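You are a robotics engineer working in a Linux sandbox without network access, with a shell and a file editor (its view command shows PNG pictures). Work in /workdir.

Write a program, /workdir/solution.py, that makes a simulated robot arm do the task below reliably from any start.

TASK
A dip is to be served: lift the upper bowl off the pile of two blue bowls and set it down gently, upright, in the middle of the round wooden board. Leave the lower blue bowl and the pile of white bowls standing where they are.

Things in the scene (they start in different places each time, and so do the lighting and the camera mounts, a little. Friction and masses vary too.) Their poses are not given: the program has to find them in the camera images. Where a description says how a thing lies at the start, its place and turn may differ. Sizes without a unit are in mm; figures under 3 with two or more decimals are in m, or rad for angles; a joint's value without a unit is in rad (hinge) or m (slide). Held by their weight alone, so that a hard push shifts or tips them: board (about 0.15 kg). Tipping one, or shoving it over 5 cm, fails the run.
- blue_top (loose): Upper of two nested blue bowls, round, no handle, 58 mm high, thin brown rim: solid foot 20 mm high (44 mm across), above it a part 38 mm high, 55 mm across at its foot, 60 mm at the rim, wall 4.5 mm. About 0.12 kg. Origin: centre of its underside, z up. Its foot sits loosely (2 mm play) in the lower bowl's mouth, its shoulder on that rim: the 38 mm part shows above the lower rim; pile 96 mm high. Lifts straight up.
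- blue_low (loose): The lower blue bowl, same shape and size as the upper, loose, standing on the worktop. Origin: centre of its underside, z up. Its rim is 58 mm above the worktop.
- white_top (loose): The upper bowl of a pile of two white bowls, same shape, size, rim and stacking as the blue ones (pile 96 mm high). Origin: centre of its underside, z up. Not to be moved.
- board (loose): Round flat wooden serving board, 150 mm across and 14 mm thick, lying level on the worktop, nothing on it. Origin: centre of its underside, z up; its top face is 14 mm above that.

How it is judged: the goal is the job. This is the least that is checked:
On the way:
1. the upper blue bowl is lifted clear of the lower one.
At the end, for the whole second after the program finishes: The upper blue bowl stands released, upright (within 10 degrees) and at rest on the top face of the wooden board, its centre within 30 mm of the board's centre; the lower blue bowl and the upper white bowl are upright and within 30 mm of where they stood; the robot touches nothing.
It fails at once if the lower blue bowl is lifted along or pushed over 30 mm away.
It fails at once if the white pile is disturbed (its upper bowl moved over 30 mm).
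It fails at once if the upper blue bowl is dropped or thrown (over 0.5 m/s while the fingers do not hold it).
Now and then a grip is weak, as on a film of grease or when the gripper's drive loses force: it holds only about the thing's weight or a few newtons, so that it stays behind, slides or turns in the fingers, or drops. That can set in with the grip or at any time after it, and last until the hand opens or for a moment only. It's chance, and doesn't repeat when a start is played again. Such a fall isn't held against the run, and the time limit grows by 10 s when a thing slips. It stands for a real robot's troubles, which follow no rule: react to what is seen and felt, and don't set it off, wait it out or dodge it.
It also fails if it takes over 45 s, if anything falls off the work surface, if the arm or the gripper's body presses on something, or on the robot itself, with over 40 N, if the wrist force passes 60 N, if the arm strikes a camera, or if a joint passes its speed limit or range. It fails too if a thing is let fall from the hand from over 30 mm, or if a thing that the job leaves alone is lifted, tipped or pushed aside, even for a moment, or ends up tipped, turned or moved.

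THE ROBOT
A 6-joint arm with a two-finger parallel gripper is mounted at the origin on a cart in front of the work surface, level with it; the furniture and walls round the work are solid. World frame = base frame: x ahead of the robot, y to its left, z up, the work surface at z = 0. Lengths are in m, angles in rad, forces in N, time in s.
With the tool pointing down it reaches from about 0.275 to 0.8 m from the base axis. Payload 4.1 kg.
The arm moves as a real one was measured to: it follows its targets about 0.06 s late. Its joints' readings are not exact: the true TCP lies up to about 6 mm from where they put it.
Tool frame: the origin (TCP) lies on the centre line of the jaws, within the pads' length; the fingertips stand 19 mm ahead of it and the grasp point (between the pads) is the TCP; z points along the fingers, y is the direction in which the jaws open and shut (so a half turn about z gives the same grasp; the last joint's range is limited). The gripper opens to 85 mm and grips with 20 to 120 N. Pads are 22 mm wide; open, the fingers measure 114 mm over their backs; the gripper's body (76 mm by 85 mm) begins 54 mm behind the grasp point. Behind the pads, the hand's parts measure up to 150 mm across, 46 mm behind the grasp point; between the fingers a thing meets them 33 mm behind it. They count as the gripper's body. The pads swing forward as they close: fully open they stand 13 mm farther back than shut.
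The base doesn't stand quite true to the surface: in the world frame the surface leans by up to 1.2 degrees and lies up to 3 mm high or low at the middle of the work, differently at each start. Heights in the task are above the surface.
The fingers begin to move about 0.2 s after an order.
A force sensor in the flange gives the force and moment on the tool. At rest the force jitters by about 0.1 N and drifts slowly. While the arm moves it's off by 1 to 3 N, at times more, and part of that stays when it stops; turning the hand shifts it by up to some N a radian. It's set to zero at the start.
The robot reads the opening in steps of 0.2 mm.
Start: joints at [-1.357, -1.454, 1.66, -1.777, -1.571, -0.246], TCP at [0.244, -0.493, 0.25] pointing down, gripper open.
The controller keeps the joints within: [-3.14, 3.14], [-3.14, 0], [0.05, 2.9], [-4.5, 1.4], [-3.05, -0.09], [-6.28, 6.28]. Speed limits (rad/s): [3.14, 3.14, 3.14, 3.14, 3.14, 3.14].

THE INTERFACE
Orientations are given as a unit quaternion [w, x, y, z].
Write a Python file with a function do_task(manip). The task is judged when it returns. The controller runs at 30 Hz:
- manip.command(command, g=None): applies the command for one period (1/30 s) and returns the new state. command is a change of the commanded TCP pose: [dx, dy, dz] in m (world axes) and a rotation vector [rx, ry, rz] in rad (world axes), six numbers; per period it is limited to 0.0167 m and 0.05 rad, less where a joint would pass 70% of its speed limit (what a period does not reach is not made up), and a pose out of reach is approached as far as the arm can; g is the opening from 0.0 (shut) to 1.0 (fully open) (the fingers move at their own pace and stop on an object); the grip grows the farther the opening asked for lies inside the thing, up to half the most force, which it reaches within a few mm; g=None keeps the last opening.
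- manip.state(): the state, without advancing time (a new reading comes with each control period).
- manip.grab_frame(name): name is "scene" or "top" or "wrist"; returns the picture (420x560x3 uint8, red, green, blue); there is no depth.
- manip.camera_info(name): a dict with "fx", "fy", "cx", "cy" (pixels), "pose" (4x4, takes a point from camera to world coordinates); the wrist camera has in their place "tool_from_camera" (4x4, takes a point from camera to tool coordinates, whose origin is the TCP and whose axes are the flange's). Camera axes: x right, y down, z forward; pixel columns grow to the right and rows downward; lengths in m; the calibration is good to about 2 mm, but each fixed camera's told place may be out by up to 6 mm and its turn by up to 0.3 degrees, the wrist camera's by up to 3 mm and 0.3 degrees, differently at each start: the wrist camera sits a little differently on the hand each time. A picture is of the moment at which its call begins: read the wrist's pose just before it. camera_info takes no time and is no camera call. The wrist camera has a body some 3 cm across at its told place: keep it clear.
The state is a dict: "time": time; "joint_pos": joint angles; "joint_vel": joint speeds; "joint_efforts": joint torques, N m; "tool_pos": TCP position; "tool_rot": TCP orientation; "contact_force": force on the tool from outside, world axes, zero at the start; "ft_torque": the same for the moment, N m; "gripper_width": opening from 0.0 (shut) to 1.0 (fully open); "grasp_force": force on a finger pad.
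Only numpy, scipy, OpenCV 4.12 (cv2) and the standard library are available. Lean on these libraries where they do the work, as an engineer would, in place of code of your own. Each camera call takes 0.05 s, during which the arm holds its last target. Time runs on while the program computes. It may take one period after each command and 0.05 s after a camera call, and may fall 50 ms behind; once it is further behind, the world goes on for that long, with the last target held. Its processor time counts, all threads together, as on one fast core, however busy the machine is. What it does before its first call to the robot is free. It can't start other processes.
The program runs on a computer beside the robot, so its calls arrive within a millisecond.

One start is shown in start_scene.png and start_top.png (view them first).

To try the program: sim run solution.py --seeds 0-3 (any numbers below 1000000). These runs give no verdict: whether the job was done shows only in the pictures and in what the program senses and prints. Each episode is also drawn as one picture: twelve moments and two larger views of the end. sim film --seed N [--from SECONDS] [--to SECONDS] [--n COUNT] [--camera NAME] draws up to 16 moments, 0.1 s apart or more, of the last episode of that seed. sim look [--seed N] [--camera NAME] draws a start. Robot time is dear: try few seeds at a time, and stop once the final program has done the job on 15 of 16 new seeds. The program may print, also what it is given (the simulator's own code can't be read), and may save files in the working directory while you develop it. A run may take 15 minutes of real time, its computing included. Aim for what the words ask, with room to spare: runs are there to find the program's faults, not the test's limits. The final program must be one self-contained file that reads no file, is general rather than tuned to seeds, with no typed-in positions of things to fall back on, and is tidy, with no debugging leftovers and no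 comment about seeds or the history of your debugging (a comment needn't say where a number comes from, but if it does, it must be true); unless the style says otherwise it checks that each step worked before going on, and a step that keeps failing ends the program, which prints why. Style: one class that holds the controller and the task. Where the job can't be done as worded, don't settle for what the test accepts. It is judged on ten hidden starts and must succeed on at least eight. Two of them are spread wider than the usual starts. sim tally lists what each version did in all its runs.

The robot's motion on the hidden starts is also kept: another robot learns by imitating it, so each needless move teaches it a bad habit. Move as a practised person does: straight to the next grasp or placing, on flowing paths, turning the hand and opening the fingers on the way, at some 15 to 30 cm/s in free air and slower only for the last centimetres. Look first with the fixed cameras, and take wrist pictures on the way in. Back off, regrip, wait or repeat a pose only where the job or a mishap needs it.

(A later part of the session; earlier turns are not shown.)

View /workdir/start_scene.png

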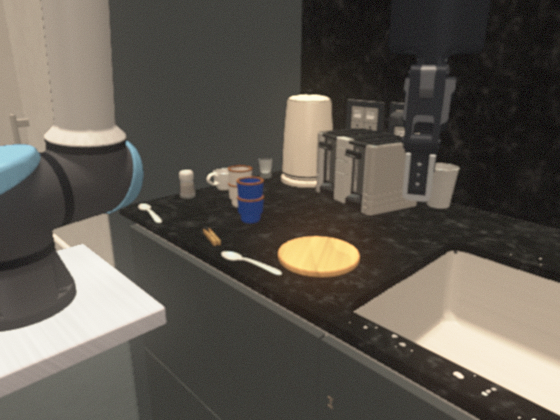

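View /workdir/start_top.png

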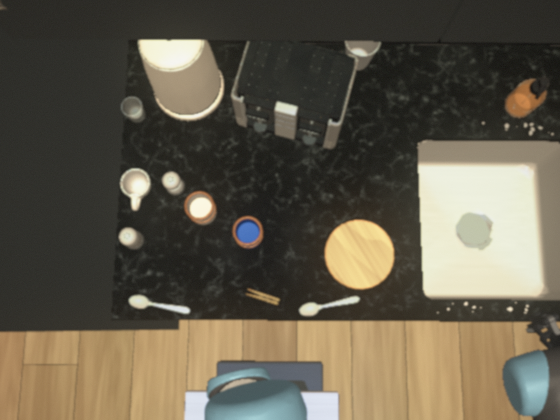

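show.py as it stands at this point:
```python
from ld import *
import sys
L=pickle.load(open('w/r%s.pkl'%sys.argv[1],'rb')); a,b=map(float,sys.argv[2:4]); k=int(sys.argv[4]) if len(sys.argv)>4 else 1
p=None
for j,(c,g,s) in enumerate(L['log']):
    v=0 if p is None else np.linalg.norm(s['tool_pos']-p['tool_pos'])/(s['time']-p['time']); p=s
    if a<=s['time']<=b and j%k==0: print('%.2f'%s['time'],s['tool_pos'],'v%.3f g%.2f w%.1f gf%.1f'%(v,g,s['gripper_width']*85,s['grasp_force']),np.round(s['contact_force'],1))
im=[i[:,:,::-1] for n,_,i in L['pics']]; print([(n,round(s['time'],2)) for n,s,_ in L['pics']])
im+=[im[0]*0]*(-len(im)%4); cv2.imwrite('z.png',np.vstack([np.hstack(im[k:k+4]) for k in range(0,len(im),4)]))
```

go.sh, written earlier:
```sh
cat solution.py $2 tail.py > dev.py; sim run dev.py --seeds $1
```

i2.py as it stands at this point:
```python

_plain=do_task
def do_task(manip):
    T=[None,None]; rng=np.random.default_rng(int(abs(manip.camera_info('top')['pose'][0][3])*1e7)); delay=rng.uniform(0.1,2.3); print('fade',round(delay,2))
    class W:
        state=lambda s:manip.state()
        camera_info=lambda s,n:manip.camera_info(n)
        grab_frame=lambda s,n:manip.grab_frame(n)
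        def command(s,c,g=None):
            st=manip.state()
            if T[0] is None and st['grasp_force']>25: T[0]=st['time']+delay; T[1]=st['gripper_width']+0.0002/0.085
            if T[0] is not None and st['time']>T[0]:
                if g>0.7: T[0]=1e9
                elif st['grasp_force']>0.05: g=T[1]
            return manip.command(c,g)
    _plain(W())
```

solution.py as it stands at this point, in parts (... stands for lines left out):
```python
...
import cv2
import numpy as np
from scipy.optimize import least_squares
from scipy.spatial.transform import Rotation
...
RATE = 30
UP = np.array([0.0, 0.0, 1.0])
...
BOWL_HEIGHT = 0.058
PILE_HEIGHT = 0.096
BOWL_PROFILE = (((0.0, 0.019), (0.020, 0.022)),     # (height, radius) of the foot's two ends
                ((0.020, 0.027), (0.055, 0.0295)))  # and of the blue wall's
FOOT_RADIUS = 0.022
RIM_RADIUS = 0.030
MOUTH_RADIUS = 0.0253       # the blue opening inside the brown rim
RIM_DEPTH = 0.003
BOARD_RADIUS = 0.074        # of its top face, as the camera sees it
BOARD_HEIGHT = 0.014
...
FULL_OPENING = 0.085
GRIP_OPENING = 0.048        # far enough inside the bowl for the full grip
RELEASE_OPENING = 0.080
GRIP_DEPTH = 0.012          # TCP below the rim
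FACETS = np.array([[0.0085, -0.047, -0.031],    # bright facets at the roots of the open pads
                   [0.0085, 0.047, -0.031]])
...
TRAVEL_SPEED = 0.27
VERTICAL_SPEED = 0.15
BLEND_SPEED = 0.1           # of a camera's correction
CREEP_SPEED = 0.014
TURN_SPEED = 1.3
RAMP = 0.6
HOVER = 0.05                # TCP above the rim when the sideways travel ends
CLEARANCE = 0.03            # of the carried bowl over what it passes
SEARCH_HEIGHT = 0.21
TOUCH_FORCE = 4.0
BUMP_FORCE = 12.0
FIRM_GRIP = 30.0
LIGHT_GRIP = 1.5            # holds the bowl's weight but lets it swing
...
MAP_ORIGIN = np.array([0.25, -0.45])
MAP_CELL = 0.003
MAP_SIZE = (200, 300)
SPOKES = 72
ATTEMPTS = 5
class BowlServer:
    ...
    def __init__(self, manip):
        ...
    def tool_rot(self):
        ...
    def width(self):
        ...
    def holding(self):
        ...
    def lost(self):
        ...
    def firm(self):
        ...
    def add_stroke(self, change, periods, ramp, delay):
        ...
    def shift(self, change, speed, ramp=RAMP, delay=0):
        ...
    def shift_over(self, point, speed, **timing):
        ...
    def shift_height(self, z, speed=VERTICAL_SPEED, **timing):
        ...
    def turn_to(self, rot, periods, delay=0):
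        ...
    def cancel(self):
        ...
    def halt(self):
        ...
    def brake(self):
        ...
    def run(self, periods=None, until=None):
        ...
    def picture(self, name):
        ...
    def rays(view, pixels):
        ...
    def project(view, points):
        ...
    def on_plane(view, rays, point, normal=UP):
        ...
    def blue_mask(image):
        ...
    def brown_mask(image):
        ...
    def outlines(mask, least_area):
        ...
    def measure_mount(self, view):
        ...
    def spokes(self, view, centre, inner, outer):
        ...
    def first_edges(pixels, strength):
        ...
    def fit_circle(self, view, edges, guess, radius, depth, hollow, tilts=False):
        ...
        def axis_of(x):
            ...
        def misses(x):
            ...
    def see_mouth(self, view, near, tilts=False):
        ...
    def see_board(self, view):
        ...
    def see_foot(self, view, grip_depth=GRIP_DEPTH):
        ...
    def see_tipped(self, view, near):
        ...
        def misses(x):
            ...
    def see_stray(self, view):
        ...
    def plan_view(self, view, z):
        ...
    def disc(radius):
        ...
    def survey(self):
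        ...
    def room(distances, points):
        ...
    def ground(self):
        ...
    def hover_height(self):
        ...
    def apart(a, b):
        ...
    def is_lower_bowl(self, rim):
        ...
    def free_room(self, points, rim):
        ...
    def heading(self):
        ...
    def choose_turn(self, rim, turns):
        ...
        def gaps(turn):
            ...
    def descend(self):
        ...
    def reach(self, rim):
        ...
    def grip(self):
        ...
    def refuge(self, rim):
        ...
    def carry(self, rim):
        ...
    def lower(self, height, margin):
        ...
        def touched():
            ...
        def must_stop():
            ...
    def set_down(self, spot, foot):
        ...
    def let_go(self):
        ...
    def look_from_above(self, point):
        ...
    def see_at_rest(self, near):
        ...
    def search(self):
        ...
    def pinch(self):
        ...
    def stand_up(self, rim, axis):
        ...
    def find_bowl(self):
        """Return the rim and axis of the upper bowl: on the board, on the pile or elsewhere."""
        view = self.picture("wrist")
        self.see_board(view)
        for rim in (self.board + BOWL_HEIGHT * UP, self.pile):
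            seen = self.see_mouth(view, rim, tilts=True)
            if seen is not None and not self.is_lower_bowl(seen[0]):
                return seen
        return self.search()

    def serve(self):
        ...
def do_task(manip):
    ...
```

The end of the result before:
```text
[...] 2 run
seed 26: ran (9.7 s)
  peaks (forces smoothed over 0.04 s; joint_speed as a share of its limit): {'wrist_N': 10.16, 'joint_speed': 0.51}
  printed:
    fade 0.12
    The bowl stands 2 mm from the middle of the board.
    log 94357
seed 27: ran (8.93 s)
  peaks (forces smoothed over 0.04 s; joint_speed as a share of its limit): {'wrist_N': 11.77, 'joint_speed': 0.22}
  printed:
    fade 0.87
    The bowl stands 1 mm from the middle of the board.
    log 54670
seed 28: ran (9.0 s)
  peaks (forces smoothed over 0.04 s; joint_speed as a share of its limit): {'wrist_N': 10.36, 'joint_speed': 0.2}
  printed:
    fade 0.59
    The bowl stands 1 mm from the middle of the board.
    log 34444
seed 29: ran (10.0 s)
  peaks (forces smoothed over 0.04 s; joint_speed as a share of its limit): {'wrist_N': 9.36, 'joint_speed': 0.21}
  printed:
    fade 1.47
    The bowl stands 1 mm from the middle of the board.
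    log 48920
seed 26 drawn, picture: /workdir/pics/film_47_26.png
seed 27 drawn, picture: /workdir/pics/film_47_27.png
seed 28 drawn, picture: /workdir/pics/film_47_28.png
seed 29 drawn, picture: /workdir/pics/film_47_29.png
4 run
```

```bash
cd /workdir; python3 show.py 54670 3.4 6 4; echo; python3 show.py 00398 17 25 3
```

View /workdir/pics/film_43_22.png

```text
3.47 [0.4445 0.0537 0.0876] v0.025 g0.56 w85.0 gf0.0 [0.1 0.4 0.1]
3.60 [0.4446 0.0537 0.0866] v0.001 g0.56 w85.0 gf0.0 [-0.2  0.2  0.1]
3.73 [0.4446 0.0537 0.0867] v0.001 g0.56 w68.3 gf0.0 [-0.5  0.2  0.5]
3.87 [0.4451 0.0536 0.0872] v0.004 g0.56 w60.0 gf62.7 [0.1 0.5 7.6]
4.00 [0.4447 0.0537 0.0879] v0.013 g0.56 w59.9 gf64.7 [-0.2  0.4 -1.6]
4.13 [0.4444 0.0537 0.0938] v0.068 g0.56 w59.9 gf64.7 [-0.4  0.1 -1.9]
4.27 [0.4445 0.0537 0.1076] v0.121 g0.56 w59.9 gf64.7 [-0.6 -0.1 -1.1]
4.40 [0.445  0.0528 0.1237] v0.113 g0.56 w59.9 gf64.7 [ 0.2  1.2 -0.4]
4.53 [0.4484 0.0456 0.1337] v0.106 g0.56 w59.9 gf64.7 [-1.2  1.6  0.1]
4.67 [0.4575 0.0262 0.1366] v0.198 g0.56 w59.9 gf64.7 [-0.2  1.  -0.6]
4.80 [ 0.471  -0.0031  0.1367] v0.260 g0.71 w59.9 gf64.7 [-0.6  0.3 -1.1]
4.93 [ 0.4857 -0.0348  0.1364] v0.259 g0.71 w60.5 gf42.1 [0.4 0.4 0.3]
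5.07 [ 0.4984 -0.0622  0.1336] v0.201 g0.71 w60.5 gf41.6 [-0.1 -0.6  0.1]
5.25 [ 0.5059 -0.0784  0.1237] v0.073 g0.71 w60.5 gf41.6 [0.4 0.7 1.2]
5.38 [ 0.5065 -0.0818  0.1082] v0.134 g0.71 w60.5 gf41.6 [ 0.5 -0.6  0.1]
5.52 [ 0.5046 -0.0809  0.0902] v0.131 g0.71 w60.5 gf41.6 [-0.5 -0.4 -1.9]
5.65 [ 0.5044 -0.0808  0.0759] v0.090 g0.71 w60.5 gf41.6 [ 0.4 -0.  -1.5]
5.78 [ 0.5044 -0.0808  0.0685] v0.037 g0.71 w60.5 gf41.6 [-0.1  0.  -1.3]
5.92 [ 0.5045 -0.0808  0.0655] v0.016 g0.71 w60.5 gf41.6 [-0.1  0.2 -1.2]
[('top', 0.0), ('wrist', 2.55), ('wrist', 5.13), ('wrist', 7.58)]

17.04 [0.5582 0.0287 0.1351] v0.148 g1.00 w85.0 gf0.0 [-0.1  0.8  1. ]
17.14 [0.5582 0.0287 0.1205] v0.146 g1.00 w85.0 gf0.0 [-0.4  1.2  0.4]
17.24 [0.5582 0.0287 0.1059] v0.146 g1.00 w85.0 gf0.0 [-0.7  1.   1.1]
17.34 [0.5582 0.0287 0.0913] v0.145 g1.00 w85.0 gf0.0 [-0.5  1.1 -0. ]
17.44 [0.5581 0.0287 0.0777] v0.130 g1.00 w85.0 gf0.0 [-1.3  1.1 -0.8]
17.54 [0.558  0.0287 0.0669] v0.094 g1.00 w85.0 gf0.0 [-0.8  0.6 -0.3]
17.64 [0.5581 0.0287 0.0605] v0.048 g1.00 w85.0 gf0.0 [ 0.3  1.2 -0.5]
17.74 [0.5581 0.0287 0.0579] v0.015 g0.56 w85.0 gf0.0 [-0.2  0.9 -0. ]
17.84 [0.5581 0.0287 0.0575] v0.002 g0.56 w85.0 gf0.0 [-0.7  1.1  0.4]
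17.94 [0.5582 0.0287 0.0576] v0.001 g0.56 w72.8 gf0.0 [-0.4  1.5  0.4]
18.04 [0.5582 0.0287 0.0576] v0.001 g0.56 w58.9 gf26.7 [-8.3  3.6 22.3]
18.14 [0.5585 0.0287 0.058 ] v0.001 g0.56 w58.1 gf63.0 [-0.2  1.3  4.8]
18.24 [0.5582 0.0287 0.0582] v0.006 g0.56 w58.1 gf64.2 [-0.5  1.2 -1.3]
18.34 [0.558  0.0287 0.0605] v0.035 g0.56 w59.2 gf11.6 [-0.2  1.1 -1.6]
18.44 [0.5581 0.0287 0.0656] v0.050 g0.56 w59.5 gf2.7 [-0.2  1.1  0.4]
18.59 [0.5583 0.0287 0.068 ] v0.000 g0.56 w59.5 gf2.5 [0.2 0.8 0. ]
18.69 [0.5584 0.0289 0.0678] v0.004 g0.56 w59.5 gf2.5 [-0.5  0.9  0.2]
18.79 [0.5587 0.0291 0.0678] v0.004 g0.56 w59.5 gf2.5 [-0.3  0.9  0.2]
18.89 [0.5588 0.0292 0.0678] v0.000 g0.56 w59.5 gf2.5 [-0.6  1.  -0.1]
18.99 [0.5588 0.0292 0.0676] v0.004 g0.56 w59.5 gf2.5 [-0.5  1.2  0.4]
19.09 [0.5588 0.0292 0.0667] v0.011 g0.56 w59.5 gf2.6 [-0.5  0.9  0.3]
19.19 [0.5588 0.0292 0.0653] v0.013 g0.56 w59.5 gf2.5 [-0.7  1.4  0.7]
19.29 [0.5587 0.0293 0.0639] v0.015 g0.56 w59.5 gf2.5 [-0.8  1.4  0.5]
19.39 [0.5588 0.0292 0.0625] v0.014 g0.56 w59.5 gf2.5 [-0.7  1.4  0.3]
19.49 [0.5588 0.0292 0.0612] v0.014 g0.56 w59.5 gf2.5 [-0.5  1.2  0.5]
19.59 [0.5588 0.0292 0.0598] v0.013 g0.56 w59.5 gf2.5 [-0.4  1.3  0.5]
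19.69 [0.5588 0.0292 0.0587] v0.010 g0.56 w59.5 gf2.5 [-0.3  1.3  0.5]
19.79 [0.5588 0.0292 0.0582] v0.003 g0.56 w59.5 gf2.5 [-0.4  1.3  0.2]
19.94 [0.5588 0.0292 0.0582] v0.001 g0.94 w59.5 gf2.5 [-0.3  1.3  0.1]
20.04 [0.5588 0.0292 0.0582] v0.000 g0.94 w59.5 gf2.5 [-0.5  1.2 -0.2]
20.14 [0.5587 0.0292 0.0582] v0.001 g0.94 w72.2 gf0.0 [-0.8  1.1  0.2]
20.24 [0.5588 0.0292 0.0583] v0.002 g0.94 w80.0 gf0.0 [-0.7  1.3  0.2]
20.34 [0.5587 0.0292 0.0592] v0.016 g0.94 w80.0 gf0.0 [-0.3  1.2  0.1]
20.44 [0.5586 0.0293 0.063 ] v0.050 g0.94 w80.0 gf0.0 [-1.   1.6 -0.6]
20.54 [0.5586 0.0293 0.071 ] v0.095 g0.94 w80.0 gf0.0 [-0.5  1.1 -0.4]
20.64 [0.5587 0.0292 0.083 ] v0.130 g0.94 w80.0 gf0.0 [0.1 0.8 0.2]
20.74 [0.5587 0.0293 0.0972] v0.145 g0.94 w80.0 gf0.0 [-1.2  1.8  0. ]
20.84 [0.5588 0.0292 0.1117] v0.144 g0.94 w80.0 gf0.0 [ 0.   0.5 -0.7]
20.94 [0.5588 0.0292 0.1252] v0.129 g0.94 w80.0 gf0.0 [-1.1  1.5  0.6]
21.04 [0.5589 0.0292 0.136 ] v0.094 g0.94 w80.0 gf0.0 [-0.3  0.6 -0.4]
21.14 [0.5589 0.0292 0.1424] v0.048 g0.94 w80.0 gf0.0 [-0.2  1.5  0.4]
21.24 [0.5589 0.0292 0.1449] v0.014 g0.94 w80.0 gf0.0 [-0.5  1.3  0.3]
21.44 [0.5588 0.0292 0.1452] v0.001 g0.94 w80.0 gf0.0 [-0.3  1.3  0.3]
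21.54 [0.5587 0.0293 0.1454] v0.003 g0.94 w80.0 gf0.0 [-0.5  1.2 -0.3]
21.64 [0.5587 0.0292 0.1471] v0.026 g0.94 w80.0 gf0.0 [-0.5  1.1 -0.5]
21.74 [0.5586 0.0292 0.1523] v0.068 g0.94 w80.0 gf0.0 [-0.3  1.3 -0.2]
21.84 [0.5587 0.0292 0.1621] v0.112 g0.94 w80.0 gf0.0 [-0.6  0.9 -0.6]
21.94 [0.5588 0.0293 0.1755] v0.140 g0.94 w80.0 gf0.0 [ 0.4  1.1 -0.5]
22.04 [0.5592 0.0306 0.1894] v0.137 g0.94 w80.0 gf0.0 [-1.4  1.2  0.6]
22.14 [0.5603 0.034  0.2005] v0.106 g0.94 w80.0 gf0.0 [-0.9  1.3  1.1]
22.24 [0.5617 0.0386 0.2072] v0.071 g0.94 w80.0 gf0.0 [-0.7  1.5  0.6]
22.34 [0.5628 0.0426 0.2097] v0.038 g0.94 w80.0 gf0.0 [-0.5  1.2  0.3]
22.44 [0.5633 0.0446 0.2101] v0.012 g0.94 w80.0 gf0.0 [-0.5  1.4 -0.1]
22.54 [0.5633 0.0448 0.21  ] v0.001 g0.94 w80.0 gf0.0 [-0.6  1.1 -0.1]
22.69 [0.5633 0.0448 0.21  ] v0.001 g0.94 w80.0 gf0.0 [-0.5  0.9  0. ]
22.84 [0.5633 0.0448 0.21  ] v0.000 g1.00 w80.0 gf0.0 [-0.5  1.  -0. ]
22.94 [0.5632 0.0444 0.2098] v0.007 g1.00 w80.0 gf0.0 [-0.3  1.3  0.3]
23.04 [0.5626 0.0425 0.208 ] v0.039 g1.00 w83.4 gf0.0 [0.1 1.6 0.4]
23.14 [0.5614 0.0384 0.2029] v0.082 g1.00 w85.0 gf0.0 [-0.6  1.6  0.2]
23.24 [0.5599 0.0337 0.193 ] v0.122 g1.00 w85.0 gf0.0 [-0.6  1.3  1.6]
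23.39 [0.559  0.0302 0.1798] v0.125 g1.00 w85.0 gf0.0 [-0.4  0.3  1.7]
23.49 [0.5583 0.0291 0.1649] v0.152 g1.00 w85.0 gf0.0 [-0.7  0.3  0.2]
23.59 [0.5581 0.029  0.1499] v0.149 g1.00 w85.0 gf0.0 [-0.6  1.2  0.7]
23.69 [0.5581 0.029  0.1351] v0.148 g1.00 w85.0 gf0.0 [-0.6  0.8  0.6]
23.79 [0.5581 0.029  0.1205] v0.147 g1.00 w85.0 gf0.0 [-0.5  1.  -0.3]
23.89 [0.5581 0.029  0.1058] v0.147 g1.00 w85.0 gf0.0 [-0.6  1.3  1.3]
23.99 [0.5581 0.029  0.0912] v0.145 g1.00 w85.0 gf0.0 [-0.6  0.2  1.2]
24.09 [0.558  0.029  0.0776] v0.131 g1.00 w85.0 gf0.0 [-1.4  0.5  0.1]
24.19 [0.558  0.0291 0.0667] v0.095 g1.00 w85.0 gf0.0 [-0.9  0.9 -0.1]
24.29 [0.558  0.029  0.0603] v0.047 g1.00 w85.0 gf0.0 [-0.2  1.9 -0.2]
24.39 [0.558  0.029  0.0577] v0.016 g0.56 w85.0 gf0.0 [-0.3  1.4 -0. ]
24.49 [0.558  0.029  0.0573] v0.001 g0.56 w85.0 gf0.0 [-0.4  1.4  0.4]
24.59 [0.5581 0.029  0.0574] v0.001 g0.56 w72.8 gf0.0 [-0.4  1.4  0.4]
24.69 [0.5581 0.029  0.0574] v0.001 g0.56 w58.9 gf26.8 [-8.   3.6 22.2]
24.79 [0.5584 0.029  0.0579] v0.002 g0.56 w58.1 gf63.0 [-0.5  1.5  5.1]
24.89 [0.5581 0.029  0.058 ] v0.006 g0.56 w58.1 gf64.2 [-0.7  1.4 -1. ]
24.99 [0.5579 0.0291 0.0604] v0.036 g0.56 w58.1 gf64.2 [-0.5  1.2 -1.3]
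[('top', 0.0), ('wrist', 1.95), ('wrist', 4.53), ('wrist', 4.68), ('wrist', 5.43), ('wrist', 5.48), ('wrist', 6.9), ('wrist', 7.17), ('wrist', 12.97), ('wrist', 14.66), ('wrist', 14.71), ('wrist', 15.89), ('wrist', 16.11), ('wrist', 16.59), ('wrist', 18.48), ('wrist', 19.79), ('wrist', 21.31), ('wrist', 21.36), ('wrist', 22.54), ('wrist', 22.76), ('wrist', 23.24), ('wrist', 25.86), ('wrist', 28.38)]
```

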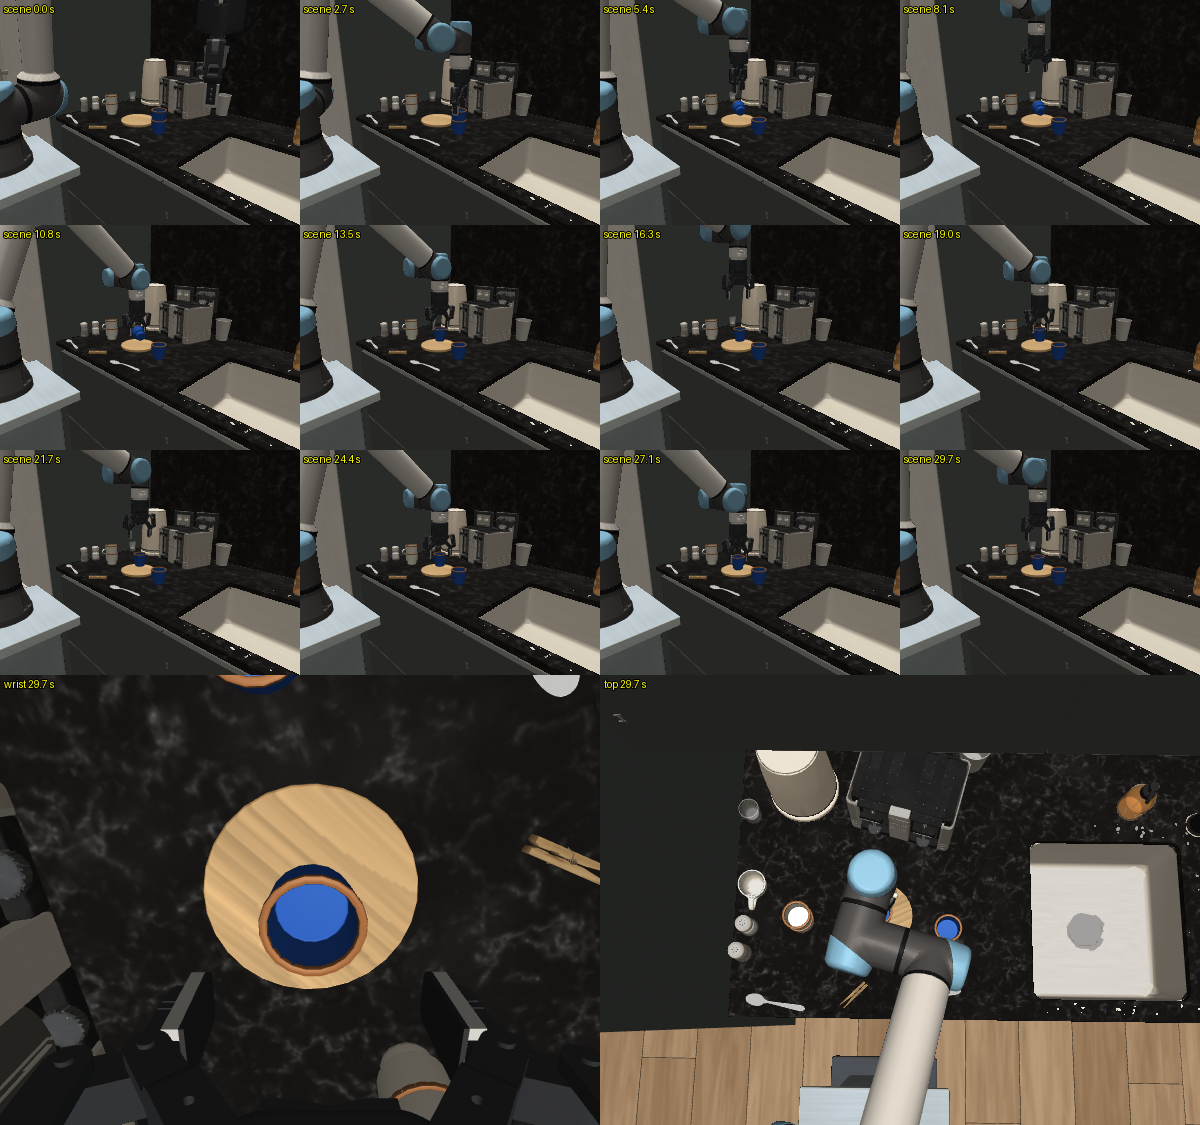

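```bash
cd /workdir; python3 - <<'E'
s=open('solution.py').read()
s=s.replace('''on the board, on the pile or elsewhere."""''','''on the board, the pile, below the hand or elsewhere."""''')
s=s.replace('''        for rim in (self.board + BOWL_HEIGHT * UP, self.pile):
''','''        below = np.r_[self.goal[:2], self.ground() + BOWL_HEIGHT]
        for rim in (self.board + BOWL_HEIGHT * UP, self.pile, below):
''')
open('solution.py','w').write(s)
s=open('i2.py').read()
s=s.replace("T=[None,None]","T=[None,None,0]").replace("""                elif st['grasp_force']>0.05: g=T[1]""","""                elif st['grasp_force']>0.05:
                    T[2]+=1
                    if T[2]%8==0 and st['grasp_force']>4: T[1]+=(st['grasp_force']-3)/20000/0.085
                    g=T[1]""").replace("0.0002/","0.0010/").replace("if g>0.7","if g>0.9")
open('i2.py','w').write(s)
E
sh go.sh 26-29 i2.py; sed -n 1,290p solution.py
```

```text
seed 26: ran (13.98 s)
  peaks (forces smoothed over 0.04 s; joint_speed as a share of its limit): {'wrist_N': 11.55, 'joint_speed': 0.51}
  printed:
    fade 0.12
    The grip is fading: setting the bowl down to take it again.
    The bowl stands 2 mm from the middle of the board.
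    log 94357
seed 27: ran (9.13 s)
  peaks (forces smoothed over 0.04 s; joint_speed as a share of its limit): {'wrist_N': 10.0, 'joint_speed': 0.22}
  printed:
    fade 0.87
    The bowl stands 1 mm from the middle of the board.
    log 54670
seed 28: ran (9.13 s)
  peaks (forces smoothed over 0.04 s; joint_speed as a share of its limit): {'wrist_N': 10.36, 'joint_speed': 0.2}
  printed:
    fade 0.59
    The bowl stands 1 mm from the middle of the board.
    log 34444
seed 29: ran (10.2 s)
  peaks (forces smoothed over 0.04 s; joint_speed as a share of its limit): {'wrist_N': 6.91, 'joint_speed': 0.21}
  printed:
    fade 1.47
    The bowl stands 1 mm from the middle of the board.
    log 48920
seed 26 drawn, picture: /workdir/pics/film_51_26.png
seed 27 drawn, picture: /workdir/pics/film_51_27.png
seed 28 drawn, picture: /workdir/pics/film_51_28.png
seed 29 drawn, picture: /workdir/pics/film_51_29.png
4 run
"""Lift the upper blue bowl off its pile and set it down in the middle of the board."""
import cv2
import numpy as np
from scipy.optimize import least_squares
from scipy.spatial.transform import Rotation

cv2.setNumThreads(1)

RATE = 30
UP = np.array([0.0, 0.0, 1.0])

# The things, in m.
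BOWL_HEIGHT = 0.058
PILE_HEIGHT = 0.096
BOWL_PROFILE = (((0.0, 0.019), (0.020, 0.022)),     # (height, radius) of the foot's two ends
                ((0.020, 0.027), (0.055, 0.0295)))  # and of the blue wall's
FOOT_RADIUS = 0.022
RIM_RADIUS = 0.030
MOUTH_RADIUS = 0.0253       # the blue opening inside the brown rim
RIM_DEPTH = 0.003
BOARD_RADIUS = 0.074        # of its top face, as the camera sees it
BOARD_HEIGHT = 0.014

# The hand, in m.
FULL_OPENING = 0.085
GRIP_OPENING = 0.048        # far enough inside the bowl for the full grip
RELEASE_OPENING = 0.080
GRIP_DEPTH = 0.012          # TCP below the rim
FACETS = np.array([[0.0085, -0.047, -0.031],    # bright facets at the roots of the open pads
                   [0.0085, 0.047, -0.031]])

# Motion, in m, s, rad and N.
TRAVEL_SPEED = 0.27
VERTICAL_SPEED = 0.15
BLEND_SPEED = 0.1           # of a camera's correction
CREEP_SPEED = 0.014
TURN_SPEED = 1.3
RAMP = 0.6
HOVER = 0.05                # TCP above the rim when the sideways travel ends
CLEARANCE = 0.03            # of the carried bowl over what it passes
SEARCH_HEIGHT = 0.21
TOUCH_FORCE = 4.0
BUMP_FORCE = 12.0
FIRM_GRIP = 30.0
LIGHT_GRIP = 1.5            # holds the bowl's weight but lets it swing

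# The plan view of the worktop: its corner, cell size and number of cells along x and y.
MAP_ORIGIN = np.array([0.25, -0.45])
MAP_CELL = 0.003
MAP_SIZE = (200, 300)

SPOKES = 72
ATTEMPTS = 5


class BowlServer:
    """The controller and the task.

    Moves are smooth strokes added to a plan of per-period steps. Strokes may overlap,
    which rounds the corners and lets a camera's correction blend in on the way.
    """

    def __init__(self, manip):
        self.manip = manip
        self.state = manip.state()
        self.goal = np.array(self.state["tool_pos"])    # where the plan ends
        self.goal_rot = self.tool_rot()
        self.plan = np.zeros((0, 6))
        self.opening = FULL_OPENING
        self.mount_error = np.zeros(3)
        self.pile = None            # centre of the blue pile's upper rim, as it first stood
        self.board = None           # centre of the board's top face
        self.clutter = None         # distance to anything on the worktop
        self.tall = None            # distance to what may be taller than a pile

    # ---------------------------------------------------------------- motion

    def tool_rot(self):
        return Rotation.from_quat(self.state["tool_rot"], scalar_first=True)

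    def width(self):
        return self.state["gripper_width"] * FULL_OPENING

    def holding(self):
        return self.width() > GRIP_OPENING + 0.004

    def lost(self):
        return not self.holding()

    def firm(self):
        return self.holding() and self.state["grasp_force"] > FIRM_GRIP

    def add_stroke(self, change, periods, ramp, delay):
        """Add a smooth stroke to the plan; return the period in which it starts to slow."""
        periods = max(1, int(np.ceil(periods)))
        shares = np.convolve(np.ones(periods), np.hanning(round(ramp * RATE) + 2)[1:-1])
        end = delay + len(shares)
        self.plan = np.pad(self.plan, ((0, max(0, end - len(self.plan))), (0, 0)))
        self.plan[delay:end] += np.outer(shares / shares.sum(), change)
        return delay + periods

    def shift(self, change, speed, ramp=RAMP, delay=0):
        self.goal = self.goal + change
        periods = np.linalg.norm(change) / speed * RATE
        return self.add_stroke(np.r_[change, 0, 0, 0], periods, ramp, max(0, delay))

    def shift_over(self, point, speed, **timing):
        return self.shift(np.r_[point[:2] - self.goal[:2], 0], speed, **timing)

    def shift_height(self, z, speed=VERTICAL_SPEED, **timing):
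        return self.shift(UP * (z - self.goal[2]), speed, **timing)

    def turn_to(self, rot, periods, delay=0):
        change = (rot * self.goal_rot.inv()).as_rotvec()
        self.goal_rot = rot
        periods = max(periods, np.linalg.norm(change) / TURN_SPEED * RATE)
        return self.add_stroke(np.r_[0, 0, 0, change], periods, RAMP, delay)

    def cancel(self):
        """Drop the rest of the plan."""
        rest = self.plan.sum(axis=0)
        self.goal = self.goal - rest[:3]
        self.goal_rot = Rotation.from_rotvec(-rest[3:]) * self.goal_rot
        self.plan = self.plan[:0]

    def halt(self):
        """Stop at once where the hand is, so that it presses no further."""
        self.cancel()
        self.shift_height(self.state["tool_pos"][2], TRAVEL_SPEED, ramp=1 / RATE)

    def brake(self):
        """Replace the plan by a quick, smooth stop."""
        steps = np.outer([0.8, 0.6, 0.4, 0.2], self.plan[:1].sum(axis=0))
        self.cancel()
        self.plan = steps
        self.goal = self.goal + steps[:, :3].sum(axis=0)
        self.goal_rot = Rotation.from_rotvec(steps[:, 3:].sum(axis=0)) * self.goal_rot

    def run(self, periods=None, until=None):
        """Follow the plan, by default to its end; return whether `until` came true."""
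        for _ in range(len(self.plan) if periods is None else periods):
            step, self.plan = self.plan[:1].sum(axis=0), self.plan[1:]
            self.state = self.manip.command(step, self.opening / FULL_OPENING)
            if until is not None and until():
                return True
        return False

    # ---------------------------------------------------------------- cameras

    def picture(self, name):
        """Return a picture, its camera matrix and the camera's pose in the world."""
        info = self.manip.camera_info(name)
        matrix = np.array([[info["fx"], 0, info["cx"]], [0, info["fy"], info["cy"]], [0, 0, 1]])
        if name != "wrist":
            return self.manip.grab_frame(name), matrix, np.array(info["pose"])
        self.state = self.manip.state()
        tool = np.eye(4)
        tool[:3, :3], tool[:3, 3] = self.tool_rot().as_matrix(), self.state["tool_pos"]
        image = self.manip.grab_frame(name)
        mount = np.array(info["tool_from_camera"])
        if self.state["gripper_width"] > 0.995:
            self.measure_mount((image, matrix, mount))
        mount[:3, 3] -= self.mount_error
        return image, matrix, tool @ mount

    @staticmethod
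    def rays(view, pixels):
        _, matrix, pose = view
        return np.c_[pixels, np.ones(len(pixels))] @ np.linalg.inv(matrix).T @ pose[:3, :3].T

    @staticmethod
    def project(view, points):
        _, matrix, pose = view
        pixels = (np.atleast_2d(points) - pose[:3, 3]) @ pose[:3, :3] @ matrix.T
        return pixels[:, :2] / pixels[:, 2:]

    @staticmethod
    def on_plane(view, rays, point, normal=UP):
        eye = view[2][:3, 3]
        return eye + rays * ((point - eye) @ normal / (rays @ normal))[:, None]

    @staticmethod
    def blue_mask(image):
        red, green, blue = cv2.split(image.astype(np.int16))
        deep = (blue > 1.25 * green) | (blue > 245)
        return ((blue - red > 25) & (blue > 1.3 * red) & deep).astype(np.uint8)

    @staticmethod
    def brown_mask(image):
        """Wood and the bowls' rims."""
        red, _, blue = cv2.split(image.astype(np.int16))
        return (((red - blue > 35) & (red > 1.35 * blue)) | (red - blue > 55)).astype(np.uint8)

    @staticmethod
    def outlines(mask, least_area):
        contours, _ = cv2.findContours(mask, cv2.RETR_LIST, cv2.CHAIN_APPROX_NONE)
        return [c[:, 0].astype(float) for c in contours
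                if cv2.contourArea(c, oriented=True) < -least_area]

    def measure_mount(self, view):
        """Find how far the wrist camera is from its told place, from the open pads' facets."""
        grey, pixels = view[0].min(axis=2), []
        for corner in self.project(view, FACETS).astype(int) - 22:
            window = grey[corner[1]:corner[1] + 44, corner[0]:corner[0] + 44]
            bright = (window > 0.8 * np.percentile(window, 98.5)).astype(np.uint8)
            _, _, stats, centres = cv2.connectedComponentsWithStats(bright)
            blobs = [k for k in range(1, len(stats)) if 80 < stats[k, cv2.CC_STAT_AREA] < 200]
            if len(blobs) != 1:
                return
            pixels.append(centres[blobs[0]] + corner)
        rays = self.rays(view, np.array(pixels))
        rays /= rays[:, 2:]
        depth = (FACETS[1, 1] - FACETS[0, 1]) / (rays[1, 1] - rays[0, 1])
        error = view[2][:3, 3] + depth * rays.mean(axis=0) - FACETS.mean(axis=0)
        if np.linalg.norm(error) < 0.006:
            self.mount_error = error

    def spokes(self, view, centre, inner, outer):
        """Sample the picture along level spokes round `centre`.

        Return the samples' pixels, the colours just inside them and the colours just outside.
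        """
        angles = np.linspace(0, 2 * np.pi, SPOKES, endpoint=False)
        directions = np.c_[np.cos(angles), np.sin(angles), np.zeros(SPOKES)]
        points = centre + directions[:, None] * np.arange(inner, outer, 0.0004)[:, None]
        pixels = self.project(view, points.reshape(-1, 3)).reshape(SPOKES, -1, 2)
        colours = cv2.remap(view[0], pixels.astype(np.float32), None, cv2.INTER_LINEAR).astype(float)
        return pixels[:, 3:-3], colours[:, :-6], colours[:, 6:]

    @staticmethod
    def first_edges(pixels, strength):
        """The pixel of the first clear edge on each spoke that has one."""
        edges = []
        for spoke, values in zip(pixels, strength):
            if values.max() > 45:
                first = np.argmax(values > 0.6 * values.max())
                span = slice(max(0, first - 3), first + 8)
                edges.append(np.average(spoke[span], axis=0, weights=np.maximum(values[span], 0) ** 2))
        return np.array(edges)

    def fit_circle(self, view, edges, guess, radius, depth, hollow, tilts=False):
        """Fit edge pixels with a disc, or a hole if `hollow`, of the given radius and depth.

        Return the centre of its upper face, its axis, and the share of all spokes that agree.
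        """
        if len(edges) < SPOKES / 4:
            return guess, UP, 0.0
        rays = self.rays(view, edges)

        def axis_of(x):
            return Rotation.from_rotvec(np.r_[x[3:], 0]).apply(UP) if tilts else UP

        def misses(x):
            axis = axis_of(x)
            radii = [np.linalg.norm(self.on_plane(view, rays, centre, axis) - centre, axis=1)
                     for centre in (x[:3], x[:3] - depth * axis)]
            return (np.max(radii, axis=0) if hollow else np.min(radii, axis=0)) - radius

        x = np.r_[guess, 0, 0] if tilts else guess
        span = np.array([0.05, 0.05, 0.05, 0.8, 0.8])[:len(x)]
        bounds = (x - span, x + span)
        for loss, scale in (("soft_l1", 0.001), ("cauchy", 0.0005)):
            fit = least_squares(misses, x, bounds=bounds, loss=loss, f_scale=scale, x_scale=span, max_nfev=15)
            x = fit.x
        return x[:3], axis_of(x), np.sum(np.abs(fit.fun) < 0.0012) / SPOKES

    def see_mouth(self, view, near, tilts=False):
        """The centre and axis of the blue bowl's rim that is seen round `near`, or None."""
        pixels, inside, outside = self.spokes(view, near, 0.002, 0.05)
        before, after = (colours[..., 0] - colours[..., 2] for colours in (inside, outside))
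        edges = self.first_edges(pixels, (after - before) * (after > 0) * (before < 15))
        centre, axis, share = self.fit_circle(view, edges, near, MOUTH_RADIUS, RIM_DEPTH, True, tilts)
        if share < 0.6 or np.linalg.norm(centre - near) > 0.04:
            return None
        _, lining, _ = self.spokes(view, centre, 0.002, 0.02)
        return (centre, axis) if self.blue_mask(lining).mean() > 0.5 else None

    def see_board(self, view):
        """Refine the board's place from the part of its edge that the wrist camera sees."""
        pixels, inside, outside = self.spokes(view, self.board, BOARD_RADIUS - 0.025, BOARD_RADIUS + 0.025)
        wood_to_worktop = ((inside[..., 0] > inside[..., 2] + 20) & (outside[..., 2] < outside[..., 0] + 15)
                           & outside.any(axis=2))
        edges = self.first_edges(pixels, (inside[..., 1] - outside[..., 1]) * wood_to_worktop)
        centre, _, share = self.fit_circle(view, edges, self.board, BOARD_RADIUS, BOARD_HEIGHT, False)
        if share > 0.45 and np.linalg.norm(centre - self.board) < 0.03:
            self.board = centre

    def see_foot(self, view, grip_depth=GRIP_DEPTH):
        """The held bowl's underside relative to the TCP, at the level of its lowest edge; or None."""
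        tcp = np.array(self.state["tool_pos"])
```

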